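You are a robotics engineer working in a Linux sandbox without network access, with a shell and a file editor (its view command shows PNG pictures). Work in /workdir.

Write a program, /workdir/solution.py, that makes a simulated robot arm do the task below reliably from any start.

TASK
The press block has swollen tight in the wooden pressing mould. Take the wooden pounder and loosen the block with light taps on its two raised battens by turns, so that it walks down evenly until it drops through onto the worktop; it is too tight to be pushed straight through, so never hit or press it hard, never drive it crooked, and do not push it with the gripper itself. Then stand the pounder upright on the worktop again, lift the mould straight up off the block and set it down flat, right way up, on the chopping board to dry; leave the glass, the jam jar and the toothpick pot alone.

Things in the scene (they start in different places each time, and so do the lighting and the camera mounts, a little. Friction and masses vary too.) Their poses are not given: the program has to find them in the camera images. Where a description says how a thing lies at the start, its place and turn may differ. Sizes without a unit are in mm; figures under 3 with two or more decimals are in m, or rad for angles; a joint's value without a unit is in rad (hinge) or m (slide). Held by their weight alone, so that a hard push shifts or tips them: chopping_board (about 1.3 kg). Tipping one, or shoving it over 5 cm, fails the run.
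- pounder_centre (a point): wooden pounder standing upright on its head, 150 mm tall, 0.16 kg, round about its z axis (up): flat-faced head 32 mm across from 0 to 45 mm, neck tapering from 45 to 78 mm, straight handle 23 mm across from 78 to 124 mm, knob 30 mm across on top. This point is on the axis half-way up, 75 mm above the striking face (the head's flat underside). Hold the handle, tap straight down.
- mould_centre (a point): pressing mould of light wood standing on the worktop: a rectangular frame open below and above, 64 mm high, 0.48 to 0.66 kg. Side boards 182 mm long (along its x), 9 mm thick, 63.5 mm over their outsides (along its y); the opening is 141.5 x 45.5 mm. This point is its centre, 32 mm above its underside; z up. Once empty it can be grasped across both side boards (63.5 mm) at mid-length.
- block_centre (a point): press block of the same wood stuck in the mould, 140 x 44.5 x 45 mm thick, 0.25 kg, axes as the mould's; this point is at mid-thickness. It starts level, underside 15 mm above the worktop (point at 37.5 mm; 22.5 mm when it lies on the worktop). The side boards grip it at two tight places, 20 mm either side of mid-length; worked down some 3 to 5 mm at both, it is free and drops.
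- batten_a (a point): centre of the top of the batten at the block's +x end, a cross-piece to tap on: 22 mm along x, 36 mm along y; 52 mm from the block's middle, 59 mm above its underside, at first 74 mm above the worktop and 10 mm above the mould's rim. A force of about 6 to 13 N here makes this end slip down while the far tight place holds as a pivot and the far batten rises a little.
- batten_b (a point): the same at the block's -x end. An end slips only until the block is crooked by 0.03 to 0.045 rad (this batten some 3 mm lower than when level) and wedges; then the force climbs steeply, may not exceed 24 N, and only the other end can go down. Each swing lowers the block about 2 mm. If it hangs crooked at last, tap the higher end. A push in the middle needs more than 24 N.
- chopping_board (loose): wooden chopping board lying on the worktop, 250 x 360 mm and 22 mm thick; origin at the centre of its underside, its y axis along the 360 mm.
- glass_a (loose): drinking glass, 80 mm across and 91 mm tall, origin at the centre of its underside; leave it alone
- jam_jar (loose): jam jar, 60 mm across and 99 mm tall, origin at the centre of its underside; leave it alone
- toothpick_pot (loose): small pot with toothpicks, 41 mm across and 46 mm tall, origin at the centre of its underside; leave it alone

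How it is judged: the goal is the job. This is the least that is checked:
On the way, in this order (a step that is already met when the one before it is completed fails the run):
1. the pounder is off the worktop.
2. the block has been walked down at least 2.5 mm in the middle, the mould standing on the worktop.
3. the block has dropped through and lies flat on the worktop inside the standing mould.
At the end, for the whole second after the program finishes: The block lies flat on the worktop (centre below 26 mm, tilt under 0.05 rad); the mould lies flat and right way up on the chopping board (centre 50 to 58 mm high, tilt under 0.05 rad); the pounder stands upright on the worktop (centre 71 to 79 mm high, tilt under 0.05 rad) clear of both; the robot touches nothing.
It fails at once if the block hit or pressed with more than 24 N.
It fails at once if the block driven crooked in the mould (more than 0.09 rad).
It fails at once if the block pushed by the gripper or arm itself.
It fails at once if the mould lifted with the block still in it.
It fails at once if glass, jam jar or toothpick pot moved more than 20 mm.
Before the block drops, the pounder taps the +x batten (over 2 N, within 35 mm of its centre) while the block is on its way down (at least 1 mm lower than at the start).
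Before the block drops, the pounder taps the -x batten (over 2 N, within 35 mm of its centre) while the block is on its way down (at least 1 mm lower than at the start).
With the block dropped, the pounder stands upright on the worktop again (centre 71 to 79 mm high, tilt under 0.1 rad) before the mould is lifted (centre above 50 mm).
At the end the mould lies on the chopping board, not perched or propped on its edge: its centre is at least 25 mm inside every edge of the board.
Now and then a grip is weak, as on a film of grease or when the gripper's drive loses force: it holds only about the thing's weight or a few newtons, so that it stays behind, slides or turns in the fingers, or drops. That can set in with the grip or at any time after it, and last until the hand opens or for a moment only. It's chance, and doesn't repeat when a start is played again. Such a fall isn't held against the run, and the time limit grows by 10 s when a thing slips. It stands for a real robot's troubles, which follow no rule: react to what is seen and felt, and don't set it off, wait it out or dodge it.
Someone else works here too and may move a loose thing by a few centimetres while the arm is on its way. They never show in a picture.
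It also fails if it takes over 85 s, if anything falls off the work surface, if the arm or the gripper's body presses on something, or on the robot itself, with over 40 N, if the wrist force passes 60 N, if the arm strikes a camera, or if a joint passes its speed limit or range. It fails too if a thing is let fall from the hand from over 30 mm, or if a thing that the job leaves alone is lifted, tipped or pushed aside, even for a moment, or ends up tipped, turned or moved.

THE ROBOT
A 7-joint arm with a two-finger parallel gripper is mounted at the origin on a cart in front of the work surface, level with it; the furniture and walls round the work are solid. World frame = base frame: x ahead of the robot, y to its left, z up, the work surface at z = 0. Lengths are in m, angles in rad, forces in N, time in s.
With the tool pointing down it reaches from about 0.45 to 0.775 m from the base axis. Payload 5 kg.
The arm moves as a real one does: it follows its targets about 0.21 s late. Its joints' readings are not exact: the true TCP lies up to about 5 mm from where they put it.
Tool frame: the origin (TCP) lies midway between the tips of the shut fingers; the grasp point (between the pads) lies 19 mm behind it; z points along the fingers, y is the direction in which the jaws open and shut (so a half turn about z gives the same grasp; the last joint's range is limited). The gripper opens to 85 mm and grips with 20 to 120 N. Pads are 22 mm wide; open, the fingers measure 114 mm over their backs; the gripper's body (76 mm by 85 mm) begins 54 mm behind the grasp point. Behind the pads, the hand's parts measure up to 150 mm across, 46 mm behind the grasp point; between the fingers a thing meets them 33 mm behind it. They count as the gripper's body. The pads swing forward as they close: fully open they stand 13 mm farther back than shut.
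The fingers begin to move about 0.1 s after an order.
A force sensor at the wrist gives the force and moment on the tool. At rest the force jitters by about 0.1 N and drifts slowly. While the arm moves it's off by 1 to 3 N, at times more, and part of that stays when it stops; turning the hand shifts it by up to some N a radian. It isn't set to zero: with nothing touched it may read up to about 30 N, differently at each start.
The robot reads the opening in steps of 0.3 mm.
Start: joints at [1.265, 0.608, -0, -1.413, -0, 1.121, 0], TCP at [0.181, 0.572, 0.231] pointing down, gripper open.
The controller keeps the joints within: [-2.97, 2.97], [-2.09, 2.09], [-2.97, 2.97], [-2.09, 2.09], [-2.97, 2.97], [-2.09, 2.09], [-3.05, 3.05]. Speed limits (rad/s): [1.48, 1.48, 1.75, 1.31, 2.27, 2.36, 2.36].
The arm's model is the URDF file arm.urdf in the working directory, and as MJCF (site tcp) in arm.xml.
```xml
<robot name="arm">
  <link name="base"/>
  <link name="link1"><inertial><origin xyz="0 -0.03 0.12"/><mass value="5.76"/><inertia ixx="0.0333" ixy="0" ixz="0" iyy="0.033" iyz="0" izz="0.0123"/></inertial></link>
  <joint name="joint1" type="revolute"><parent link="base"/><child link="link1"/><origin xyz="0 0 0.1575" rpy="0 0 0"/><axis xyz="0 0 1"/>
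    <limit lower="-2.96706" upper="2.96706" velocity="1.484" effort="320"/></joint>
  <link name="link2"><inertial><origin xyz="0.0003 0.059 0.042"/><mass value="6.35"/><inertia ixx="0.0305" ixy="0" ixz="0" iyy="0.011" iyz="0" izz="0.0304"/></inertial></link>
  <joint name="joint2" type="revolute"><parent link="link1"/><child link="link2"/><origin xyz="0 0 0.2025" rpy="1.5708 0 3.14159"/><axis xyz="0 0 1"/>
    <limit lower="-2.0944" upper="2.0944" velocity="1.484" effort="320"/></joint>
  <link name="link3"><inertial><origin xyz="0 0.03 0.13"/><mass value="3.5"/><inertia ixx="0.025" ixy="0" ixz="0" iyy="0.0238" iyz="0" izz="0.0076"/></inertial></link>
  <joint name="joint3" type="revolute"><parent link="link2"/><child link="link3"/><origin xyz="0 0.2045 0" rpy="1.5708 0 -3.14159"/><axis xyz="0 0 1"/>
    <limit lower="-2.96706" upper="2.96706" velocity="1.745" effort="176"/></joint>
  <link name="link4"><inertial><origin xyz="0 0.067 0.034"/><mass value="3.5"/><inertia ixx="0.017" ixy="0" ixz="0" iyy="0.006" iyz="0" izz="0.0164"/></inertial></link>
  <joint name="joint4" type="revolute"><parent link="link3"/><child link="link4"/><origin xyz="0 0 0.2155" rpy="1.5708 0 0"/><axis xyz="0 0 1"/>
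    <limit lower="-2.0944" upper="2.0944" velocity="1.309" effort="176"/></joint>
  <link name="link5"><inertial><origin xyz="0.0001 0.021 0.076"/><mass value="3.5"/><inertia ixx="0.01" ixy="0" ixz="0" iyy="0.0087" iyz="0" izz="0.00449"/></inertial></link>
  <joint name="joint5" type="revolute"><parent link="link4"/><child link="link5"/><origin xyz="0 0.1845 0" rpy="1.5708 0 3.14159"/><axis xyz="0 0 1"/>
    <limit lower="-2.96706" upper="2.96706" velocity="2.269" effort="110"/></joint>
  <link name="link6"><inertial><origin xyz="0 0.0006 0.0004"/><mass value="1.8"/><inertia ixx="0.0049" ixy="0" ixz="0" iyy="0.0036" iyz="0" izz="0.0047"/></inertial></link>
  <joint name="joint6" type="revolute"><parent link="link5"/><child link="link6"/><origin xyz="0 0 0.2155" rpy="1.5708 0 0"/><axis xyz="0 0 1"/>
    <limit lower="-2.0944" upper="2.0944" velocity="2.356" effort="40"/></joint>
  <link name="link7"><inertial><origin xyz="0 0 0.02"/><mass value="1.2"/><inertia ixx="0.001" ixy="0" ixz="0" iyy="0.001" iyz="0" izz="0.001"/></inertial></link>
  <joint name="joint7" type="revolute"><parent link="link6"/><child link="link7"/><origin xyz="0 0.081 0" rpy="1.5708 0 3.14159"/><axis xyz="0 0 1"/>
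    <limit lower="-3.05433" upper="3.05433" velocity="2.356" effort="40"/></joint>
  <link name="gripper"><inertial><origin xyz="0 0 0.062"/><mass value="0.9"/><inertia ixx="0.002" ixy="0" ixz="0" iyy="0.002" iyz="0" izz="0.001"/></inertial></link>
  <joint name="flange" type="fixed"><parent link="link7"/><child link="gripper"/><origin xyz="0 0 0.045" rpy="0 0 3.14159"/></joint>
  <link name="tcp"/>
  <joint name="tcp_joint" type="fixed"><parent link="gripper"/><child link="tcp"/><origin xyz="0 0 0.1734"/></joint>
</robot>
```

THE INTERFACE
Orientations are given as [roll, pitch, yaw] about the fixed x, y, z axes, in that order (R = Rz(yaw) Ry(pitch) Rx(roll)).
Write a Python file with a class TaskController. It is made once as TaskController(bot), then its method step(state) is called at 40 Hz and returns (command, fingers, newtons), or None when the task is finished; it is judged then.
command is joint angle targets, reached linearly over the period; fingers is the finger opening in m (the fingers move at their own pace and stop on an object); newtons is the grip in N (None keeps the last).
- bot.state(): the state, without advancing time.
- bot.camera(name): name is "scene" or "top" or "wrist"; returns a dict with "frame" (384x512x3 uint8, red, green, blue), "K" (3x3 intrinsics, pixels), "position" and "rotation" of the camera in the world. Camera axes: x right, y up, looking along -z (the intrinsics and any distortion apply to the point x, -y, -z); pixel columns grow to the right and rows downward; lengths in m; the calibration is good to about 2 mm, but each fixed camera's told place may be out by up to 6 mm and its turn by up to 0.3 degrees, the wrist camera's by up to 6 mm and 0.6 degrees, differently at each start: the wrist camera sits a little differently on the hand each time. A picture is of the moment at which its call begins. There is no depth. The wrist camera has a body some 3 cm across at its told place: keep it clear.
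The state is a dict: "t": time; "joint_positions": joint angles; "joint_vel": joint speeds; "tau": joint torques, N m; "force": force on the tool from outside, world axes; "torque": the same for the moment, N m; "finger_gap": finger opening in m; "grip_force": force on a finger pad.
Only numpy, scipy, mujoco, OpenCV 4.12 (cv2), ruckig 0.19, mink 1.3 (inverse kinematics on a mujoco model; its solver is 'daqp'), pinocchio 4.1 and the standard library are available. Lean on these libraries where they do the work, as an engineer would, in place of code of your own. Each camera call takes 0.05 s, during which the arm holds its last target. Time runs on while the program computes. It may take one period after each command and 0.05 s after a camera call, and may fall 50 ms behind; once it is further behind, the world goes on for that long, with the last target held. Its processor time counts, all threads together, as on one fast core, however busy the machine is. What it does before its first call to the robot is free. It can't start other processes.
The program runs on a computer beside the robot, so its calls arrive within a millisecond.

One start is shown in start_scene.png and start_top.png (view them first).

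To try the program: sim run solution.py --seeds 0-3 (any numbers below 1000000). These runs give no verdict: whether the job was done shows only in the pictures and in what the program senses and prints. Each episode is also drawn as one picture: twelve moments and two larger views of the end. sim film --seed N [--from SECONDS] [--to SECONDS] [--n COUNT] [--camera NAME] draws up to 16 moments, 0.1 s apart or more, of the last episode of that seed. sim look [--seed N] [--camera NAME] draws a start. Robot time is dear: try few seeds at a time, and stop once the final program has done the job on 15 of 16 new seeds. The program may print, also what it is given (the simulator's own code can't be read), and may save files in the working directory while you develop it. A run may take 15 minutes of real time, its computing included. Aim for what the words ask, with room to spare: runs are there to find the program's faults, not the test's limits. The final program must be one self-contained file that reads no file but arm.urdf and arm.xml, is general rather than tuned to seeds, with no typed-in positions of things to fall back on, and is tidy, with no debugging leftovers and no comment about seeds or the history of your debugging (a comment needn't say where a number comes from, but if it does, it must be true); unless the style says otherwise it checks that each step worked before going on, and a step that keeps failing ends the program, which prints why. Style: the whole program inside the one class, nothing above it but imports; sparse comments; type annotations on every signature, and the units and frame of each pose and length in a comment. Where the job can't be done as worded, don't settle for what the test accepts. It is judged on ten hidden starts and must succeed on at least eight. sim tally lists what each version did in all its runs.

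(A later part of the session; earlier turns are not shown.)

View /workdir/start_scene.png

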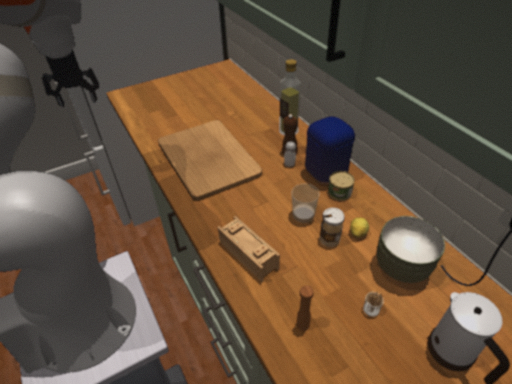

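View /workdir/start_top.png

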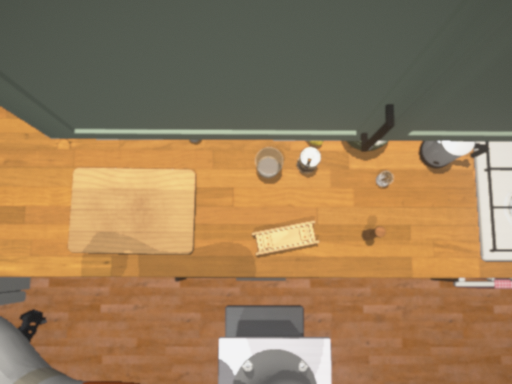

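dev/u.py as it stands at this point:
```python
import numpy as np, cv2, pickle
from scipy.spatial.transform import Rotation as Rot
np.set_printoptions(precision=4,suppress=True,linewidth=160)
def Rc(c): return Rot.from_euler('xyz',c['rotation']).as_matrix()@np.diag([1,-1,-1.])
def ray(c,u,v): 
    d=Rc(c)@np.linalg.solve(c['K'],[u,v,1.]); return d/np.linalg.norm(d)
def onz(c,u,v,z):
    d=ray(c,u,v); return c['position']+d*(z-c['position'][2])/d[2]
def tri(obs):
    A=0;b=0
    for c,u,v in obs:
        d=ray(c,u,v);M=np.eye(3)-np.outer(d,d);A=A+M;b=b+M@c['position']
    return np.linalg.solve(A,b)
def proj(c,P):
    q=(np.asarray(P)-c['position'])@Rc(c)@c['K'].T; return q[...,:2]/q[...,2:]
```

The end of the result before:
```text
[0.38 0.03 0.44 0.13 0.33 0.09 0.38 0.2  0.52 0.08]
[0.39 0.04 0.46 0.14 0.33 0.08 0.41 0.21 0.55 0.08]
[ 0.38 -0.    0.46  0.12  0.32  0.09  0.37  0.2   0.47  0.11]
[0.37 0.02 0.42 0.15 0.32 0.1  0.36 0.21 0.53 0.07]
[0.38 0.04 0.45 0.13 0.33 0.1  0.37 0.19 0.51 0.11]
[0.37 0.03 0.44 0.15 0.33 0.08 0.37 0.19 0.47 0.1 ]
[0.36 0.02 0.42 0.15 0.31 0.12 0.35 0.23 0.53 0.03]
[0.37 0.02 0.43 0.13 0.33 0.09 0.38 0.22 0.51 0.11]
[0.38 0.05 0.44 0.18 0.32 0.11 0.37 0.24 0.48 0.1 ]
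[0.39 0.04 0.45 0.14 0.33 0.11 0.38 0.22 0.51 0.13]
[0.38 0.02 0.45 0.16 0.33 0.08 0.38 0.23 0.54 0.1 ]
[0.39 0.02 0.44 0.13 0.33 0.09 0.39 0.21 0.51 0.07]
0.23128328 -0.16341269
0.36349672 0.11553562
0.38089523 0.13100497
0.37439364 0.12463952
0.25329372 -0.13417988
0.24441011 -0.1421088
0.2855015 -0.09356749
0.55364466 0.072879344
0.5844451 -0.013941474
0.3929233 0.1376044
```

```bash
cd /workdir && cat > solution.py <<'E'
import itertools
from collections import deque
from typing import Any, Callable, Generator, NamedTuple, Optional, Sequence

import cv2
import mink
import mujoco
import numpy as np
import ruckig
from scipy.interpolate import CubicSpline
from scipy.optimize import least_squares
from scipy.spatial.transform import Rotation


class TaskController:
    """Taps the block out of the mould, stands the pounder up and lays the mould on the board.

    Lengths are in m, angles in rad, forces in N, times in s. A pose is a 4x4 matrix in the
    world frame unless its comment names another. The hand's pose is the tool frame moved to the
    grasp point; a thing's pose has its origin at the centre of its underside, z up.
    """

    class Stop(Exception):
        """A step has failed for good."""

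    class View(NamedTuple):
        rgb: np.ndarray
        K: np.ndarray
        pose: np.ndarray  # world; x right, y down, z ahead
        blue: np.ndarray  # blue over red, less the worktop's
        pale: np.ndarray  # 0..1: light wood
        brown: np.ndarray  # 0..1: the pounder's wood
        grey: np.ndarray  # 0..1: robot, crockery, walls

    Steps = Generator[None, None, Any]

    DT = 0.025  # s
    TRIES = 4
    JOINT_SPEEDS = np.array([1.48, 1.48, 1.75, 1.31, 2.27, 2.36, 2.36])  # rad/s
    UP = np.array([0.0, 0.0, 1.0])
    GRASP_BACK = 0.019  # m, tool frame: grasp point behind the TCP
    OPEN = 0.085  # m between the pads
    GRIP = 70.0  # N
    INNER_REACH = 0.455  # m from the base axis, tool down
    SEARCHED = ((0.33, 0.72), (-0.55, 0.72))  # m, world x and y: the worktop within reach
    CELL = 0.004  # m, search grid on the worktop

    # m, each in the thing's own frame
    MOULD = (0.182, 0.0635, 0.064)
    BOARD = (0.36, 0.25, 0.022)
    WALL = 0.009
    END_FACE = 0.081  # x of the end boards' outsides
    PEG = (0.052, 0.009)  # x and y of the dark pegs in the battens
    POUNDER = ((0.0, 0.015), (0.003, 0.016), (0.045, 0.016), (0.062, 0.013), (0.078, 0.0115),
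               (0.124, 0.0115), (0.136, 0.015), (0.147, 0.015), (0.15, 0.013))  # (z, radius)
    HANDLE = 0.100  # z of the grip on the pounder
    MOULD_GRIP = 0.054  # z of the grip on the mould
    TAP_X = 0.048  # x in the mould: the head covers the batten and clears the end board
    BATTEN_STUCK, BATTEN_DOWN = 0.074, 0.059  # m above the worktop

    # The hand comes from the left, slanted so that its pads reach the handle under the knob.
    SLANT, HEADING = 1.05, -np.pi / 2  # rad: from straight down; world yaw
    TAP_FORCE, TAP_FORCE_MAX = 15.0, 18.0  # N

    def __init__(self, bot: Any) -> None:
        self.bot = bot
        model = mujoco.MjModel.from_xml_path("arm.xml")
        self.arm = mink.Configuration(model)
        self.limits = [mink.ConfigurationLimit(model, min_distance_from_limits=0.015)]
        self.reach = mink.FrameTask("tcp", "site", position_cost=1.0, orientation_cost=0.3)
        self.elbow = mink.PostureTask(model, cost=np.array([0, 0, 3e-3, 0, 0, 0, 0]))
        self.elbow.set_target(np.zeros(7))

        length, width, height = self.MOULD
        self.mould_shape = [self._box((-self.END_FACE, self.END_FACE), (-width / 2, width / 2), (0, height))]
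        self.mould_shape += [self._box((-length / 2, length / 2), (y, y + self.WALL), (0, height))
                             for y in (-width / 2, width / 2 - self.WALL)]
        turn = np.linspace(0, 2 * np.pi, 24, endpoint=False)
        rings = [np.c_[r * np.cos(turn), r * np.sin(turn), np.full_like(turn, z)] for z, r in self.POUNDER]
        self.pounder_shape = [np.vstack(rings[a:b]) for a, b in ((0, 4), (3, 5), (4, 6), (5, 9))]
        # m, hand frame, fingers open
        self.pad_shape = [self._box((-0.011, 0.011), (s * 0.0427, s * 0.0505), (-0.031, 0.006)) for s in (-1, 1)]

        self.state: dict = {}
        self.forces: deque = deque(maxlen=6)  # N, world z
        self.target = np.zeros(7)  # rad, joints
        self.fingers = self.OPEN  # m
        self.lens_shift = np.zeros(3)  # m, hand frame: true wrist camera less the told one
        self.scene_bias = np.zeros(3)  # m, world: wrist camera's mould less the scene camera's
        self.pounder = self.mould = self.board = np.eye(4)  # world, as last seen standing
        self.held = np.eye(4)  # hand frame: the thing in the fingers
        self.next_end = 1
        self.job = self._job()

    def step(self, state: dict) -> Optional[tuple[np.ndarray, float, float]]:
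        if not self.state:
            self.target = np.array(state["joint_positions"])
        self.state = state
        self.forces.append(state["force"][2])
        try:
            next(self.job)
        except StopIteration:
            return None
        except self.Stop as why:
            print(f"Stopped at {state['t']:.1f} s: {why}")
            return None
        return self.target, self.fingers, self.GRIP

    # ---- the job ----

    def _job(self) -> Steps:
        yield from self._survey()
        for _ in range(self.TRIES):
            yield from self._take_pounder()
            finished = yield from self._walk_block_down()
            yield from self._stand_pounder()
            if finished and (yield from self._block_is_down()):
                break
        else:
            raise self.Stop("the block has not dropped through")
        yield from self._shift_mould()
        print("Done: block out, pounder standing, mould on the board.")

    def _survey(self) -> Steps:
        top, scene = self._look("top"), self._look("scene")
        self.mould = self._find_slab(top, self.MOULD, "mould")
        self.board = self._find_slab(top, self.BOARD, "chopping board")
        self.pounder = self._find_pounder([top, scene])
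        for _ in range(self.TRIES):
            yield from self._move(self._slanted(self.mould[:3, 3] + [0, 0.15, 0.185]))
            yield from self._settle()
            self._calibrate_wrist()
            scene = self._look("scene")
            rough, seen = self._fit_mould(scene, self.mould, 0.06, level=True)
            self.mould = rough if seen else self._find_slab(scene, self.MOULD, "mould")
            fine, seen_close = self._fit_mould(self._look("wrist"), self.mould, 0.02)
            if seen and seen_close:
                self.mould, self.scene_bias = fine, fine[:3, 3] - rough[:3, 3]
                return
        raise self.Stop("the wrist camera cannot make out the mould")

    def _take_pounder(self) -> Steps:
        for _ in range(self.TRIES):
            self.fingers = self.OPEN
            yield from self._move(self._handle_grip(0.08))
            yield from self._settle()
            if not self._see_pounder(0.05):
                self.pounder = self._find_pounder([self._look("wrist"), self._look("scene")])
                continue
            yield from self._move(self._handle_grip(0.06))
            yield from self._move(self._handle_grip(0.0), speed=0.15)
            yield from self._settle()
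            aim = self.pounder
            if not self._see_pounder(0.03) or self._apart(aim, self.pounder) > 0.012:
                yield from self._move(self._shifted(self._aim(), -0.08 * self._aim()[:3, 2]), speed=0.15)
                continue
            yield from self._move(self._handle_grip(0.0), speed=0.1)
            yield from self._settle()
            self.held = np.linalg.inv(self._hand()) @ self.pounder
            yield from self._close()
            if not self._see_held_pounder():
                yield from self._release(0.08)
                continue
            self.pounder = self._hand() @ self.held
            gripped = self.held
            yield from self._move(self._shifted(self._aim(), 0.025 * self.UP), speed=0.15)
            yield from self._settle()
            if self._see_held_pounder() and self._apart(gripped, self.held) < 0.003:
                return
            print("The pounder slips in the fingers; taking it again.")
            yield from self._lower(self._holding(self.pounder), 0.02, 3.0)
            yield from self._release(0.08)
        raise self.Stop("cannot get a firm grip on the pounder")

    def _walk_block_down(self) -> Steps:
        """Taps the battens by turns. Returns False if the pounder needs a new grip."""
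        gripped = self.held
        hover = self.BATTEN_STUCK + 0.011  # m, striking face above the worktop
        start = self.BATTEN_STUCK + 0.006
        lowest = {1: np.inf, -1: np.inf}  # m above the worktop, reached at each end
        force, stalls = self.TAP_FORCE, 0
        clear = self.mould[2, 3] + hover + 0.008 - (self._aim() @ self.held)[2, 3]
        yield from self._move(self._shifted(self._aim(), clear * self.UP), speed=0.25)
        for _ in range(20):
            for _ in range(self.TRIES):
                yield from self._move(self._over_batten(hover))
                yield from self._settle(0.004)
                if not self._see_held_pounder() or self._apart(gripped, self.held) > 0.004:
                    print("The pounder has slipped; taking it again.")
                    return False
                if not self._mould_has_moved():
                    break
            else:
                raise self.Stop("the mould will not stay in one place")
            yield from self._move(self._over_batten(start), speed=0.1)
            yield from self._settle()
            depth = yield from self._tap(self.mould[2, 3] + self.BATTEN_DOWN - 0.003, force)
            yield from self._move(self._over_batten(hover))
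            depth -= self.mould[2, 3]
            stalled = depth > lowest[self.next_end] - 0.0005
            lowest[self.next_end] = min(depth, lowest[self.next_end])
            self.next_end = -self.next_end
            stalls = stalls + 1 if stalled else 0
            force = min(self.TAP_FORCE + 1.5 * stalls, self.TAP_FORCE_MAX)
            start = min(depth + 0.007, self.BATTEN_STUCK + 0.006)
            if max(lowest.values()) < self.BATTEN_DOWN + 0.002 or stalls > 3:
                break
        yield from self._settle(0.004)
        return self._see_held_pounder() and self._apart(gripped, self.held) < 0.004

    def _tap(self, floor: float, force: float) -> Steps:
        """One stroke, until the force is about to reach `force` or the face reaches world z `floor`.

        Returns the face's lowest world z, in m.
        """
        yield from self._wait(0.1)
        zero, hand = np.mean(list(self.forces)[-4:]), self._aim()
        while True:
            recent = np.array(self.forces) - zero
            rate = (recent[-2:].mean() - recent[-5:-3].mean()) / (3 * self.DT)
            # the arm goes on for a moment after the order to stop
            coming = recent[-2:].mean() + 0.13 * max(rate, 0.0)
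            face = (self._hand() @ self.held)[2, 3]
            if coming > force or face < floor:
                return face
            speed = np.interp(force - coming, [2.0, 9.0], [0.002, 0.006])  # m/s
            hand = self._shifted(hand, -speed * self.DT * self.UP)
            self.target = self._solve(hand, self.target)
            yield

    def _stand_pounder(self) -> Steps:
        if self.state["finger_gap"] < 0.012:
            raise self.Stop("the pounder has fallen from the hand")
        spot = self._free_spot()
        carry = self._holding(self._shifted(spot, (self.BATTEN_STUCK + 0.02) * self.UP))
        yield from self._move(self._shifted(self._aim(), (carry[2, 3] - self._aim()[2, 3]) * self.UP))
        yield from self._move(carry)
        yield from self._move(self._holding(self._shifted(spot, 0.025 * self.UP)), speed=0.25)
        yield from self._settle(0.004)
        margin = 0.006 if self._see_held_pounder() else 0.025  # m above the worktop
        if not (yield from self._lower(self._holding(spot), margin, 3.0)):
            raise self.Stop("the pounder does not touch the worktop")
        self.pounder = self._pose((self._hand() @ self.held)[:3, 3])
        yield from self._release(0.08)
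        if not self._see_pounder(0.02):
            raise self.Stop("the pounder is not standing where it was set down")

    def _block_is_down(self) -> Steps:
        self._mould_has_moved()
        view = yield from self._view_mould()
        heights = np.arange(self.BATTEN_DOWN - 0.004, self.BATTEN_STUCK + 0.004, 0.001)  # m, mould frame
        pegs = np.array([[(x * self.PEG[0], y * self.PEG[1], z) for x in (-1, 1) for y in (-1, 1)] for z in heights])
        shade = self._sample(cv2.GaussianBlur(view.blue, (0, 0), 2.0), self._project(view, self._apply(self.mould, pegs)))
        return heights[shade.mean(axis=1).argmin()] < self.BATTEN_DOWN + 0.004

    def _view_mould(self) -> Steps:
        """Measures the mould from above and returns the wrist camera's view."""
        for _ in range(self.TRIES):
            self.fingers = self.OPEN
            hand = self._mould_grip(0.062)
            yield from self._move(self._shifted(hand, -0.02 * hand[:3, 0]))
            yield from self._settle()
            view = self._look("wrist")
            mould, seen = self._fit_mould(view, self.mould, 0.04)
            if seen:
                self.mould = mould
                return view
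            self.mould = self._find_slab(self._look("scene"), self.MOULD, "mould")
        raise self.Stop("the wrist camera cannot make out the mould")

    def _shift_mould(self) -> Steps:
        for _ in range(self.TRIES):
            if (yield from self._lift_mould()) and (yield from self._lay_mould()):
                return
            print("The mould has slipped; taking it again.")
            yield from self._view_mould()
        raise self.Stop("cannot get the mould onto the board")

    def _lift_mould(self) -> Steps:
        self.fingers = 0.08
        yield from self._move(self._mould_grip(0.035), speed=0.2)
        yield from self._move(self._mould_grip(0.0), speed=0.06)
        yield from self._settle()
        self.held = np.linalg.inv(self._hand()) @ self.mould
        yield from self._close()
        if abs(self.state["finger_gap"] - self.MOULD[1]) > 0.005:
            yield from self._release(0.06, 0.08)
            return False
        yield from self._move(self._shifted(self._aim(), (self.BATTEN_DOWN + 0.012) * self.UP), speed=0.07)
        yield from self._settle(0.004)
        self._look("wrist")
        return self.state["finger_gap"] > self.MOULD[1] - 0.008

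    def _lay_mould(self) -> Steps:
        self.board = self._find_slab(self._look("top"), self.BOARD, "chopping board", 0.5)
        here = self._aim() @ self.held
        place = self._pose(self.board[:3, 3] + self.BOARD[2] * self.UP, self.HEADING)
        place[2, 3] += self.mould[2, 3]
        # Drawing back towards the base first keeps the mould away from the things behind it.
        inward = self._pose([min(here[0, 3], self.INNER_REACH), here[1, 3] + 0.02, here[2, 3]], self.HEADING)
        yield from self._move(self._holding(inward), speed=0.25)
        yield from self._move(self._holding(self._pose([*place[:2, 3], here[2, 3]], self.HEADING)), speed=0.35)
        self._look("wrist")
        yield from self._lower(self._holding(place), 0.024, 7.0)
        self.mould = self._hand() @ self.held
        yield from self._release(0.07)
        self._look("wrist")
        self._look("scene")
        self._look("top")
        return True

    # ---- hand poses ----

    def _slanted(self, point: np.ndarray) -> np.ndarray:
        """The slanted hand's pose with its grasp point at `point` (m, world)."""
        hand = self._pose(point)
        hand[:3, :3] = Rotation.from_euler("xyz", [np.pi, -self.SLANT, self.HEADING]).as_matrix()
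        return hand

    def _handle_grip(self, back: float) -> np.ndarray:
        """The hand's pose `back` m short of the standing pounder's handle."""
        hand = self._slanted(self.pounder[:3, 3] + self.HANDLE * self.UP)
        return self._shifted(hand, -back * hand[:3, 2])

    def _mould_grip(self, back: float) -> np.ndarray:
        """The hand's pose `back` m above its grip across the mould's side boards."""
        return self.mould @ self._pose([0, 0, self.MOULD_GRIP + back]) @ np.diag([1.0, -1.0, -1.0, 1.0])

    def _over_batten(self, height: float) -> np.ndarray:
        """The hand's pose with the striking face over the next batten, `height` m above the worktop."""
        return self._holding(self._pose(self._apply(self.mould, np.array([self.next_end * self.TAP_X, 0, height]))))

    def _holding(self, thing: np.ndarray) -> np.ndarray:
        """The hand's pose that brings the held thing to the world pose `thing`."""
        return thing @ np.linalg.inv(self.held)

    # ---- motion ----

    def _forward(self, joints: np.ndarray) -> np.ndarray:
        self.arm.update(np.array(joints))
        tcp = self.arm.get_transform_frame_to_world("tcp", "site").as_matrix()
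        return tcp @ self._pose([0, 0, -self.GRASP_BACK])

    def _hand(self) -> np.ndarray:
        """The hand's pose by the joints' readings."""
        return self._forward(self.state["joint_positions"])

    def _aim(self) -> np.ndarray:
        """The hand's pose as last ordered."""
        return self._forward(self.target)

    def _solve(self, hand: np.ndarray, joints: np.ndarray) -> np.ndarray:
        self.arm.update(joints)
        self.reach.set_target(mink.SE3.from_matrix(hand @ self._pose([0, 0, self.GRASP_BACK])))
        for _ in range(20):
            change = mink.solve_ik(self.arm, [self.reach, self.elbow], 1.0, "daqp", 1e-6, limits=self.limits)
            self.arm.integrate_inplace(change, 0.3 / max(np.abs(change).max(), 0.3))
            if np.abs(change).max() < 1e-4:
                break
        return self.arm.q

    def _move(self, goal: np.ndarray, speed: float = 0.45) -> Steps:
        """Takes the hand in a straight line to the pose `goal`, at up to `speed` m/s."""
        start = self._aim()
        way = goal[:3, 3] - start[:3, 3]  # m, world
        turn = Rotation.from_matrix(goal[:3, :3] @ start[:3, :3].T).as_rotvec()
        shares = np.linspace(0, 1, 3 + int(15 * np.linalg.norm(way) + 2 * np.linalg.norm(turn)))
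        joints = [self.target]
        for share in shares[1:]:
            joints.append(self._solve(self._nudged(start, share * np.r_[way, turn]), joints[-1]))
        if self._apart(self._forward(joints[-1]), goal) > 0.004:
            raise self.Stop(f"the arm cannot reach {goal[:3, 3].round(3)}")
        path = CubicSpline(shares, joints)
        busiest = (np.abs(path(np.linspace(0, 1, 30), 1)) / self.JOINT_SPEEDS).max() + 1e-4
        length = np.linalg.norm(way) + 1e-5
        plan, timing = ruckig.InputParameter(1), ruckig.Trajectory(1)
        plan.current_position, plan.target_position = [0.0], [1.0]
        plan.max_velocity = [min(speed / length, 0.75 / busiest)]
        plan.max_acceleration = [min(1.2 / length, 2.2 / busiest)]
        plan.max_jerk = [10 * plan.max_acceleration[0]]
        ruckig.Ruckig(1).calculate(plan, timing)
        for t in np.arange(self.DT, timing.duration + self.DT, self.DT):
            self.target = path(timing.at_time(min(t, timing.duration))[0][0])
            yield

    def _wait(self, seconds: float) -> Steps:
        for _ in range(round(seconds / self.DT)):
            yield

    def _settle(self, within: float = 0.0006) -> Steps:
        """Waits until the hand is `within` m of where it was sent."""
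        for _ in range(round(0.8 / self.DT)):
            if self._apart(self._hand(), self._aim()) < within:
                return
            yield

    def _close(self) -> Steps:
        self.fingers = 0.0
        for _ in range(round(1.0 / self.DT)):
            yield
            if self.state["grip_force"] > self.GRIP / 2:
                break
        yield from self._wait(0.15)

    def _release(self, back: float, opening: float = OPEN) -> Steps:
        """Opens to `opening` m and backs the hand away by `back` m along its fingers."""
        self.fingers = opening
        for _ in range(round(1.0 / self.DT)):
            yield
            if self.state["finger_gap"] > opening - 0.005:
                break
        yield from self._move(self._shifted(self._aim(), -back * self._aim()[:3, 2]), speed=0.25)
        yield from self._settle()

    def _lower(self, goal: np.ndarray, margin: float, force: float) -> Steps:
        """Feels down from `margin` m above the hand pose `goal`; returns whether `force` was met."""
        hand = self._shifted(goal, margin * self.UP)
        yield from self._move(hand, speed=0.15)
        yield from self._settle()
        yield from self._wait(0.1)
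        zero = np.mean(list(self.forces)[-4:])
        while hand[2, 3] > goal[2, 3] - 0.012:
            if np.mean(list(self.forces)[-2:]) - zero > force:
                self.target = self._solve(self._hand(), self.target)
                return True
            speed = 0.014 if hand[2, 3] > goal[2, 3] + 0.003 else 0.006  # m/s
            hand = self._shifted(hand, -speed * self.DT * self.UP)
            self.target = self._solve(hand, self.target)
            yield
        return False

    # ---- seeing ----

    def _look(self, name: str) -> View:
        shot = self.bot.camera(name)
        pose = self._pose(shot["position"])
        pose[:3, :3] = Rotation.from_euler("xyz", shot["rotation"]).as_matrix() @ np.diag([1.0, -1.0, -1.0])
        if name == "wrist":
            pose = self._shifted(pose, self._hand()[:3, :3] @ self.lens_shift)
        rgb = cv2.GaussianBlur(shot["frame"].astype(np.float32), (0, 0), 0.7) + 1
        red, green, blue = cv2.split(rgb)
        ratio = blue / red
        warmth = np.log(red * np.sqrt(blue / green) / green)
        view = self.View(rgb, np.array(shot["K"]), pose, ratio, ratio, ratio, ratio)
        ground = self._project(view, self._ground(0.0)[::3, ::3])
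        ratios, warmths = self._sample(ratio, ground), self._sample(warmth, ground)
        woody = (ratios > 0.1) & (ratios < 0.7)
        worktop = woody & (ratios < np.percentile(ratios[woody], 40)) if woody.any() else woody
        if not worktop.any():
            raise self.Stop(f"the {name} camera does not see the worktop")
        above = ratio - np.median(ratios[worktop])
        warm = max(np.median(warmths[worktop]) + 0.055, 0.0)
        return view._replace(blue=above, grey=self._ramp(ratio, 0.7, 0.85), pale=self._ramp(above, 0.06, 0.16),
                             brown=self._ramp(warmth, warm - 0.04, warm + 0.04) * self._ramp(ratio, 0.54, 0.47))

    def _ground(self, height: float) -> np.ndarray:
        """A grid of points (m, world) over the searched worktop, `height` m above it."""
        x, y = np.meshgrid(*(np.arange(*span, self.CELL) for span in self.SEARCHED), indexing="ij")
        return np.dstack([x, y, np.full_like(x, height)])

    def _find_slab(self, view: View, size: Sequence[float], name: str, least: float = 0.6) -> np.ndarray:
        """The rough pose of the light wooden box of `size` (m), long side towards the right."""
        ground = self._ground(size[2] * 0.7)
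        wood = self._sample(view.pale * (1 - view.grey), self._project(view, ground))
        half = int(np.hypot(*size[:2]) / 2 / self.CELL) + 6
        x, y = np.mgrid[-half:half + 1, -half:half + 1] * self.CELL
        best, pose = least, None
        for yaw in np.linspace(-np.pi, 0, 36, endpoint=False):
            out = np.maximum(np.abs(x * np.cos(yaw) + y * np.sin(yaw)) - size[0] / 2,
                             np.abs(y * np.cos(yaw) - x * np.sin(yaw)) - size[1] / 2)
            body, border = out < 0, (out > 0.008) & (out < 0.024)
            kernel = (body / body.sum() - border / border.sum()).astype(np.float32)
            _, score, _, (j, i) = cv2.minMaxLoc(cv2.filter2D(wood, -1, kernel, borderType=cv2.BORDER_CONSTANT))
            if score > best:
                best, pose = score, self._pose([*ground[i, j, :2], 0.0], yaw)
        if pose is None:
            raise self.Stop(f"cannot find the {name}")
        return pose

    def _find_pounder(self, views: Sequence[View]) -> np.ndarray:
        """The rough pose of the upright line that is brown in all the views."""
        ground = self._ground(0.0)
        score = np.min([np.mean([self._sample(view.brown, self._project(view, ground + z * self.UP))
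                                 for z in np.linspace(0.01, 0.145, 7)], axis=0) for view in views], axis=0)
        _, best, _, (j, i) = cv2.minMaxLoc(cv2.GaussianBlur(score, (0, 0), 1.5))
        if best < 0.4:
            raise self.Stop("cannot find the pounder standing on the worktop")
        return self._pose(ground[i, j])

    def _calibrate_wrist(self) -> None:
        view, hand = self._look("wrist"), self._hand()
        pads, match, count = self._fit(view, self.pad_shape, view.grey, hand, [0.005] * 3 + [0] * 3, 0.008)
        if count >= 25:
            self.lens_shift = self.lens_shift - hand[:3, :3].T @ (pads[:3, 3] - hand[:3, 3])

    def _see_pounder(self, slack: float) -> bool:
        """Updates the standing pounder's pose, looking up to `slack` m from the last."""
        view = self._look("wrist")
        pose, match, count = self._fit(view, self.pounder_shape, view.brown, self.pounder,
                                       [slack, slack, 0.004, 0, 0, 0], slack, view.grey)
        if match > 0.6 and count > 30:
            self.pounder = pose
        return match > 0.6 and count > 30

    def _see_held_pounder(self) -> bool:
        view, hand = self._look("wrist"), self._hand()
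        pose, match, count = self._fit(view, self.pounder_shape[2:], view.brown, hand @ self.held,
                                       [0.01] * 3 + [0] * 3, 0.015)
        seen = match > 0.5 and 0.012 < self.state["finger_gap"] < 0.034
        if seen:
            self.held = np.linalg.inv(hand) @ pose
        return seen

    def _fit_mould(self, view: View, guess: np.ndarray, slack: float, level: bool = False) -> tuple[np.ndarray, bool]:
        """The standing mould's pose within `slack` m of `guess`; `level` keeps the guess's height."""
        give = [slack, slack, 0 if level else 0.004, 0, 0, 0.3]
        pose, match, count = self._fit(view, self.mould_shape, view.pale, guess, give, slack, view.grey)
        return pose, match > 0.6 and count > 20

    def _mould_has_moved(self) -> bool:
        before = self._shifted(self.mould, -self.scene_bias)
        now, seen = self._fit_mould(self._look("scene"), before, 0.06, level=True)
        ends = np.array([[-self.TAP_X, 0, 0], [self.TAP_X, 0, 0]])  # m, mould frame
        moved = seen and np.linalg.norm(self._apply(now, ends) - self._apply(before, ends), axis=1).max() > 0.005
        if moved:
            self.mould = self._shifted(now, self.scene_bias)
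        return moved

    def _free_spot(self) -> np.ndarray:
        """The pose on bare worktop nearest to where the pounder stood."""
        view, ground = self._look("scene"), self._ground(0.0)
        bare = self._sample(1 - view.pale, self._project(view, ground)) > 0.5
        room = cv2.distanceTransform(np.pad(bare, 1).astype(np.uint8), cv2.DIST_L2, 5)[1:-1, 1:-1] * self.CELL
        away = np.linalg.norm(ground[..., :2] - self.pounder[:2, 3], axis=2)
        away[room < 0.04] = np.inf
        if away.min() > 0.12:
            raise self.Stop("there is no room to stand the pounder")
        return self._pose([*ground.reshape(-1, 3)[away.argmin(), :2], self.pounder[2, 3]])

    def _outline(self, view: View, shape: Sequence[np.ndarray], pose: np.ndarray) -> tuple[np.ndarray, np.ndarray]:
        """Points (m, the thing's frame) on the outline of its convex parts, and outward image normals."""
        points, normals, hulls = [], [], []
        for part in shape:
            pixels = self._project(view, self._apply(pose, part)).astype(np.float32)
            ring = cv2.convexHull(pixels, returnPoints=False).ravel()
            hulls.append(pixels[ring])
            sides = np.roll(pixels[ring], -1, axis=0) - pixels[ring]
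            lengths = np.linalg.norm(sides, axis=1)
            ends = np.cumsum(lengths)
            along = np.arange(1.0, ends[-1], 3.0)
            k = np.searchsorted(ends, along)
            share = ((ends[k] - along) / lengths[k])[:, None]
            points.append(part[ring[k]] * share + part[np.roll(ring, -1)[k]] * (1 - share))
            normals.append(sides[k, ::-1] * [1, -1] / lengths[k, None])
        points, normals = np.vstack(points), np.vstack(normals)
        beyond = self._project(view, self._apply(pose, points)) + 1.5 * normals
        covered = np.zeros(view.grey.shape, np.float32)
        for hull in hulls:
            cv2.fillConvexPoly(covered, np.round(hull * 16).astype(np.int32), 1.0, shift=4)
        keep = self._sample(1 - covered, beyond) > 0.6
        return points[keep], normals[keep]

    def _fit(self, view: View, shape: Sequence[np.ndarray], inside: np.ndarray, guess: np.ndarray,
             give: Sequence[float], slack: float, hidden: Optional[np.ndarray] = None) -> tuple[np.ndarray, float, int]:
        """Fits the outline of `shape` to the edge of the colour `inside`, skipping what is `hidden`.

        `give` is how far the pose may differ from `guess` (m along, rad about the world's axes) and
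        `slack` how far (m) to search. Returns the pose, and the share and number of points that match.
        """
        give = np.array(give, float)
        free = np.flatnonzero(give)
        spread = np.eye(6)[free] * give
        clear = np.ones_like(inside) if hidden is None else cv2.erode(1 - hidden, np.ones((5, 5), np.uint8))
        pose, change, shift = guess, np.zeros(len(free)), None
        for reach in (9, 6, 3, 3):
            points, normals = self._outline(view, shape, pose)
            if len(points) < 12:
                return guess, 0.0, 0
            pixels = self._project(view, self._apply(pose, points))
            if shift is None:
                span = int(slack * view.K[0, 0] / np.linalg.norm(self._apply(pose, points).mean(axis=0) - view.pose[:3, 3]))
                shifts = np.array(list(itertools.product(np.linspace(-span, span, 31), repeat=2)))
                pick = slice(None, None, len(points) // 80 + 1)
                tried, step = pixels[pick] + shifts[:, None], max(2.5, span / 12) * normals[pick]
                wanted = inside * clear
                contrast = (self._sample(wanted, tried - step) - self._sample(wanted, tried + step)).mean(axis=1)
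                shift = shifts[(contrast - 0.03 * np.linalg.norm(shifts, axis=1) / max(span, 1)).argmax()]
                pixels = pixels + shift
            edges, strong = self._edges(view, inside, pixels, normals, reach)
            visible = self._sample(clear, edges * strong[:, None] + pixels * ~strong[:, None]) > 0.5
            used = strong & visible
            if used.sum() < 10:
                return guess, 0.0, 0

            def misses(x: np.ndarray) -> np.ndarray:
                seen = self._project(view, self._apply(self._nudged(guess, x @ spread), points[used]))
                return ((seen - edges[used]) * normals[used]).sum(axis=1)

            change = least_squares(lambda x: np.r_[misses(x) / 2, x], change, loss="cauchy", f_scale=reach / 6,
                                   diff_step=None, max_nfev=12, xtol=1e-3).x
            pose = self._nudged(guess, change @ spread)
        count = int((np.abs(misses(change)) < 1.5).sum())
        return pose, count / visible.sum(), count

    def _edges(self, view: View, inside: np.ndarray, pixels: np.ndarray, normals: np.ndarray,
               reach: int) -> tuple[np.ndarray, np.ndarray]:
        """Where `inside` ends along each normal, within `reach` pixels, and whether it clearly does."""
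        steps = np.arange(-reach - 3, reach + 3.1, 0.5)
        lines = pixels[:, None] + steps[:, None] * normals[:, None]
        kernel = np.array([[1, 1, 1, 1, 0, -1, -1, -1, -1]], np.float32) / 4
        drop = cv2.filter2D(self._sample(inside, lines), -1, kernel)[:, 6:-6]
        best = (drop - 0.1 * np.abs(steps[6:-6]) / reach).argmax(axis=1)
        near = best[:, None] + 6 + np.arange(-3, 4)
        slope = (np.gradient(self._sample(view.rgb, lines), axis=1) ** 2).sum(axis=2)
        weight = np.take_along_axis(slope, near, axis=1) + 1e-6
        offset = (weight * steps[near]).sum(axis=1) / weight.sum(axis=1)
        return pixels + offset[:, None] * normals, drop.max(axis=1) > 0.35

    # ---- geometry ----

    @staticmethod
    def _pose(position: Sequence[float], yaw: float = 0.0) -> np.ndarray:
        c, s = np.cos(yaw), np.sin(yaw)
        return np.array([[c, -s, 0, position[0]], [s, c, 0, position[1]], [0, 0, 1, position[2]], [0, 0, 0, 1.0]])

    @classmethod
    def _shifted(cls, pose: np.ndarray, shift: np.ndarray) -> np.ndarray:
        return cls._pose(shift) @ pose

    @classmethod
    def _nudged(cls, pose: np.ndarray, change: np.ndarray) -> np.ndarray:
        """`pose` shifted by change[:3] (m) and turned in place by change[3:] (rad), world axes."""
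        out = cls._shifted(pose, change[:3])
        out[:3, :3] = cv2.Rodrigues(change[3:])[0] @ pose[:3, :3]
        return out

    @staticmethod
    def _apart(a: np.ndarray, b: np.ndarray) -> float:
        return float(np.linalg.norm(a[:3, 3] - b[:3, 3]))

    @staticmethod
    def _apply(pose: np.ndarray, points: np.ndarray) -> np.ndarray:
        return points @ pose[:3, :3].T + pose[:3, 3]

    @staticmethod
    def _box(x: Sequence[float], y: Sequence[float], z: Sequence[float]) -> np.ndarray:
        return np.array(list(itertools.product(x, y, z)))

    @staticmethod
    def _project(view: View, points: np.ndarray) -> np.ndarray:
        """Pixels of `points` (m, world)."""
        rays = (points - view.pose[:3, 3]) @ (view.pose[:3, :3] @ view.K.T)
        return rays[..., :2] / np.maximum(rays[..., 2:], 0.01)

    @staticmethod
    def _sample(image: np.ndarray, pixels: np.ndarray) -> np.ndarray:
        grid = np.clip(pixels, -1e4, 1e4).reshape(len(pixels), -1, 2).astype(np.float32)
        return cv2.remap(image, grid, None, cv2.INTER_LINEAR).reshape(pixels.shape[:-1] + image.shape[2:])

    @staticmethod
    def _ramp(values: np.ndarray, zero: float, one: float) -> np.ndarray:
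        return np.clip((values - zero) / (one - zero), 0, 1).astype(np.float32)
E
cat > dev/off.py <<'E'
import sys; sys.path[:0]=['dev','.']
from u import *
import time
from solution import TaskController as T
class Bot:
    def camera(s,n): return s.p[n]
b=Bot(); c=T(b)
log,pics=pickle.load(open('dev/ex0.pkl','rb'));P={p['tag']:p for p in pics}
def at(k):
    b.p=P[k]; H=np.eye(4); H[:3,3],H[:3,:3]=P[k]['pose']; c._hand=lambda:H; c.state={'finger_gap':P[k]['gap']}
ims=[]; of=c._fit
def fit(view,shape,inside,guess,*a,**k):
    t=time.process_time(); r=of(view,shape,inside,guess,*a,**k); t=time.process_time()-t
    pts,_=c._outline(view,shape,r[0]); px=c._project(view,c._apply(r[0],pts))
    lo=np.maximum(px.min(0)-12,0).astype(int); n=int((px.max(0)+12-lo).max()); f=480/n
    im=cv2.warpAffine(view.rgb[...,::-1].clip(0,255).astype(np.uint8),np.array([[f,0,-lo[0]*f],[0,f,-lo[1]*f]]),(480,480),flags=cv2.INTER_CUBIC)
    for p in (px-lo)*f: cv2.circle(im,tuple(np.round(p).astype(int)),1,(255,255,0),-1)
    ims.append(im); print('   fit',np.round(r[0][:3,3]*1e3,1),'yaw %.3f match %.2f n %d  %.0f ms'%(np.arctan2(r[0][1,0],r[0][0,0]),r[1],r[2],t*1e3)); return r
c._fit=fit
if __name__=='__main__':
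    at('start'); t=time.process_time(); top,sc=c._look('top'),c._look('scene'); print(time.process_time()-t)
    c.mould=c._find_slab(top,c.MOULD,'m'); print(c.mould[:3,3],c._find_slab(sc,c.MOULD,'m')[:3,3],c._find_slab(top,c.BOARD,'b')[:3,3]); c.pounder=c._find_pounder([top,sc]); print(c.pounder[:3,3],time.process_time()-t)
    for k in ('m0','pre','v1'):
        at(k); c.lens_shift=np.zeros(3); 
        if k!='v1': c._calibrate_wrist(); print(k,c.lens_shift*1e3); ls=c.lens_shift
    c.lens_shift=ls
    for k,n in (('m0','wrist'),('m1','wrist'),('v0','wrist'),('v1','wrist'),('m0','scene'),('b0','scene'),('b1','scene')):
        at(k); print(k,n); c._fit_mould(c._look(n),c.mould,0.04,n=='scene')
    for k in ('m1','pre','at'): at(k); print(k,c._see_pounder(0.04))
    c.held=np.linalg.inv(c._hand())@c.pounder
    for k in ('shut','lift','b0','after'): at(k); print(k,c._see_held_pounder(),c.held[:3,3]*1e3, (c.held@[0,0,.1,1])[:3]*1e3)
    ims+=[ims[0]*0]*(-len(ims)%4)
    cv2.imwrite('a.png',np.vstack([np.hstack(ims[i:i+4]) for i in range(0,len(ims),4)]))
E
python3 dev/off.py
```

View /workdir/a.png

```text
0.7486791739999994
[0.482 0.03  0.   ] [0.482 0.042 0.   ] [0.486 0.402 0.   ]
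[ 0.506 -0.21   0.   ] 2.1877633989999996
   fit [477.2 192.7 199.5] yaw -1.569 match 0.40 n 69  40 ms
m0 [ 2.7741 -2.7525  3.7356]
   fit [ 499.2 -147.3  140.3] yaw -1.570 match 0.44 n 77  34 ms
pre [ 2.9869 -2.7156  4.2457]
m0 wrist
   fit [478.1  26.5  -3.2] yaw -1.779 match 0.96 n 217  87 ms
m1 wrist
   fit [477.8  25.   -4.9] yaw -1.782 match 0.97 n 251  58 ms
v0 wrist
   fit [478.3  30.3  -1.4] yaw -1.789 match 0.96 n 350  74 ms
v1 wrist
   fit [478.   30.1  -1.5] yaw -1.789 match 0.96 n 398  68 ms
m0 scene
   fit [478.5  32.7   0. ] yaw -1.797 match 0.99 n 94  23 ms
b0 scene
   fit [477.7  32.1   0. ] yaw -1.787 match 0.95 n 90  24 ms
b1 scene
   fit [477.4  32.4   0. ] yaw -1.784 match 0.89 n 73  25 ms
   fit [ 507.3 -223.7   -8.7] yaw 0.000 match 1.00 n 90  27 ms
m1 True
   fit [ 505.7 -217.4   -6.6] yaw 0.000 match 0.99 n 123  28 ms
pre True
   fit [ 505.1 -215.6   -4.9] yaw 0.000 match 0.88 n 120  29 ms
at True
   fit [ 501.8 -216.5   -5.1] yaw 0.000 match 0.60 n 73  29 ms
shut True [-94.7562   0.1563  48.0122] [-8.0133  0.1566 -1.7439]
   fit [ 501.8 -216.5   94.7] yaw 0.000 match 0.61 n 75  28 ms
lift True [-94.7541   0.1476  48.054 ] [-8.0111  0.1479 -1.702 ]
   fit [492.2  83.   80.8] yaw 0.000 match 0.60 n 73  35 ms
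b0 True [-94.7962   0.1705  48.1253] [-8.0533  0.1708 -1.6308]
   fit [479.8 193.2  93.7] yaw 0.000 match 0.61 n 75  33 ms
after True [-94.8224   0.1525  48.2127] [-8.0795  0.1528 -1.5433]
```

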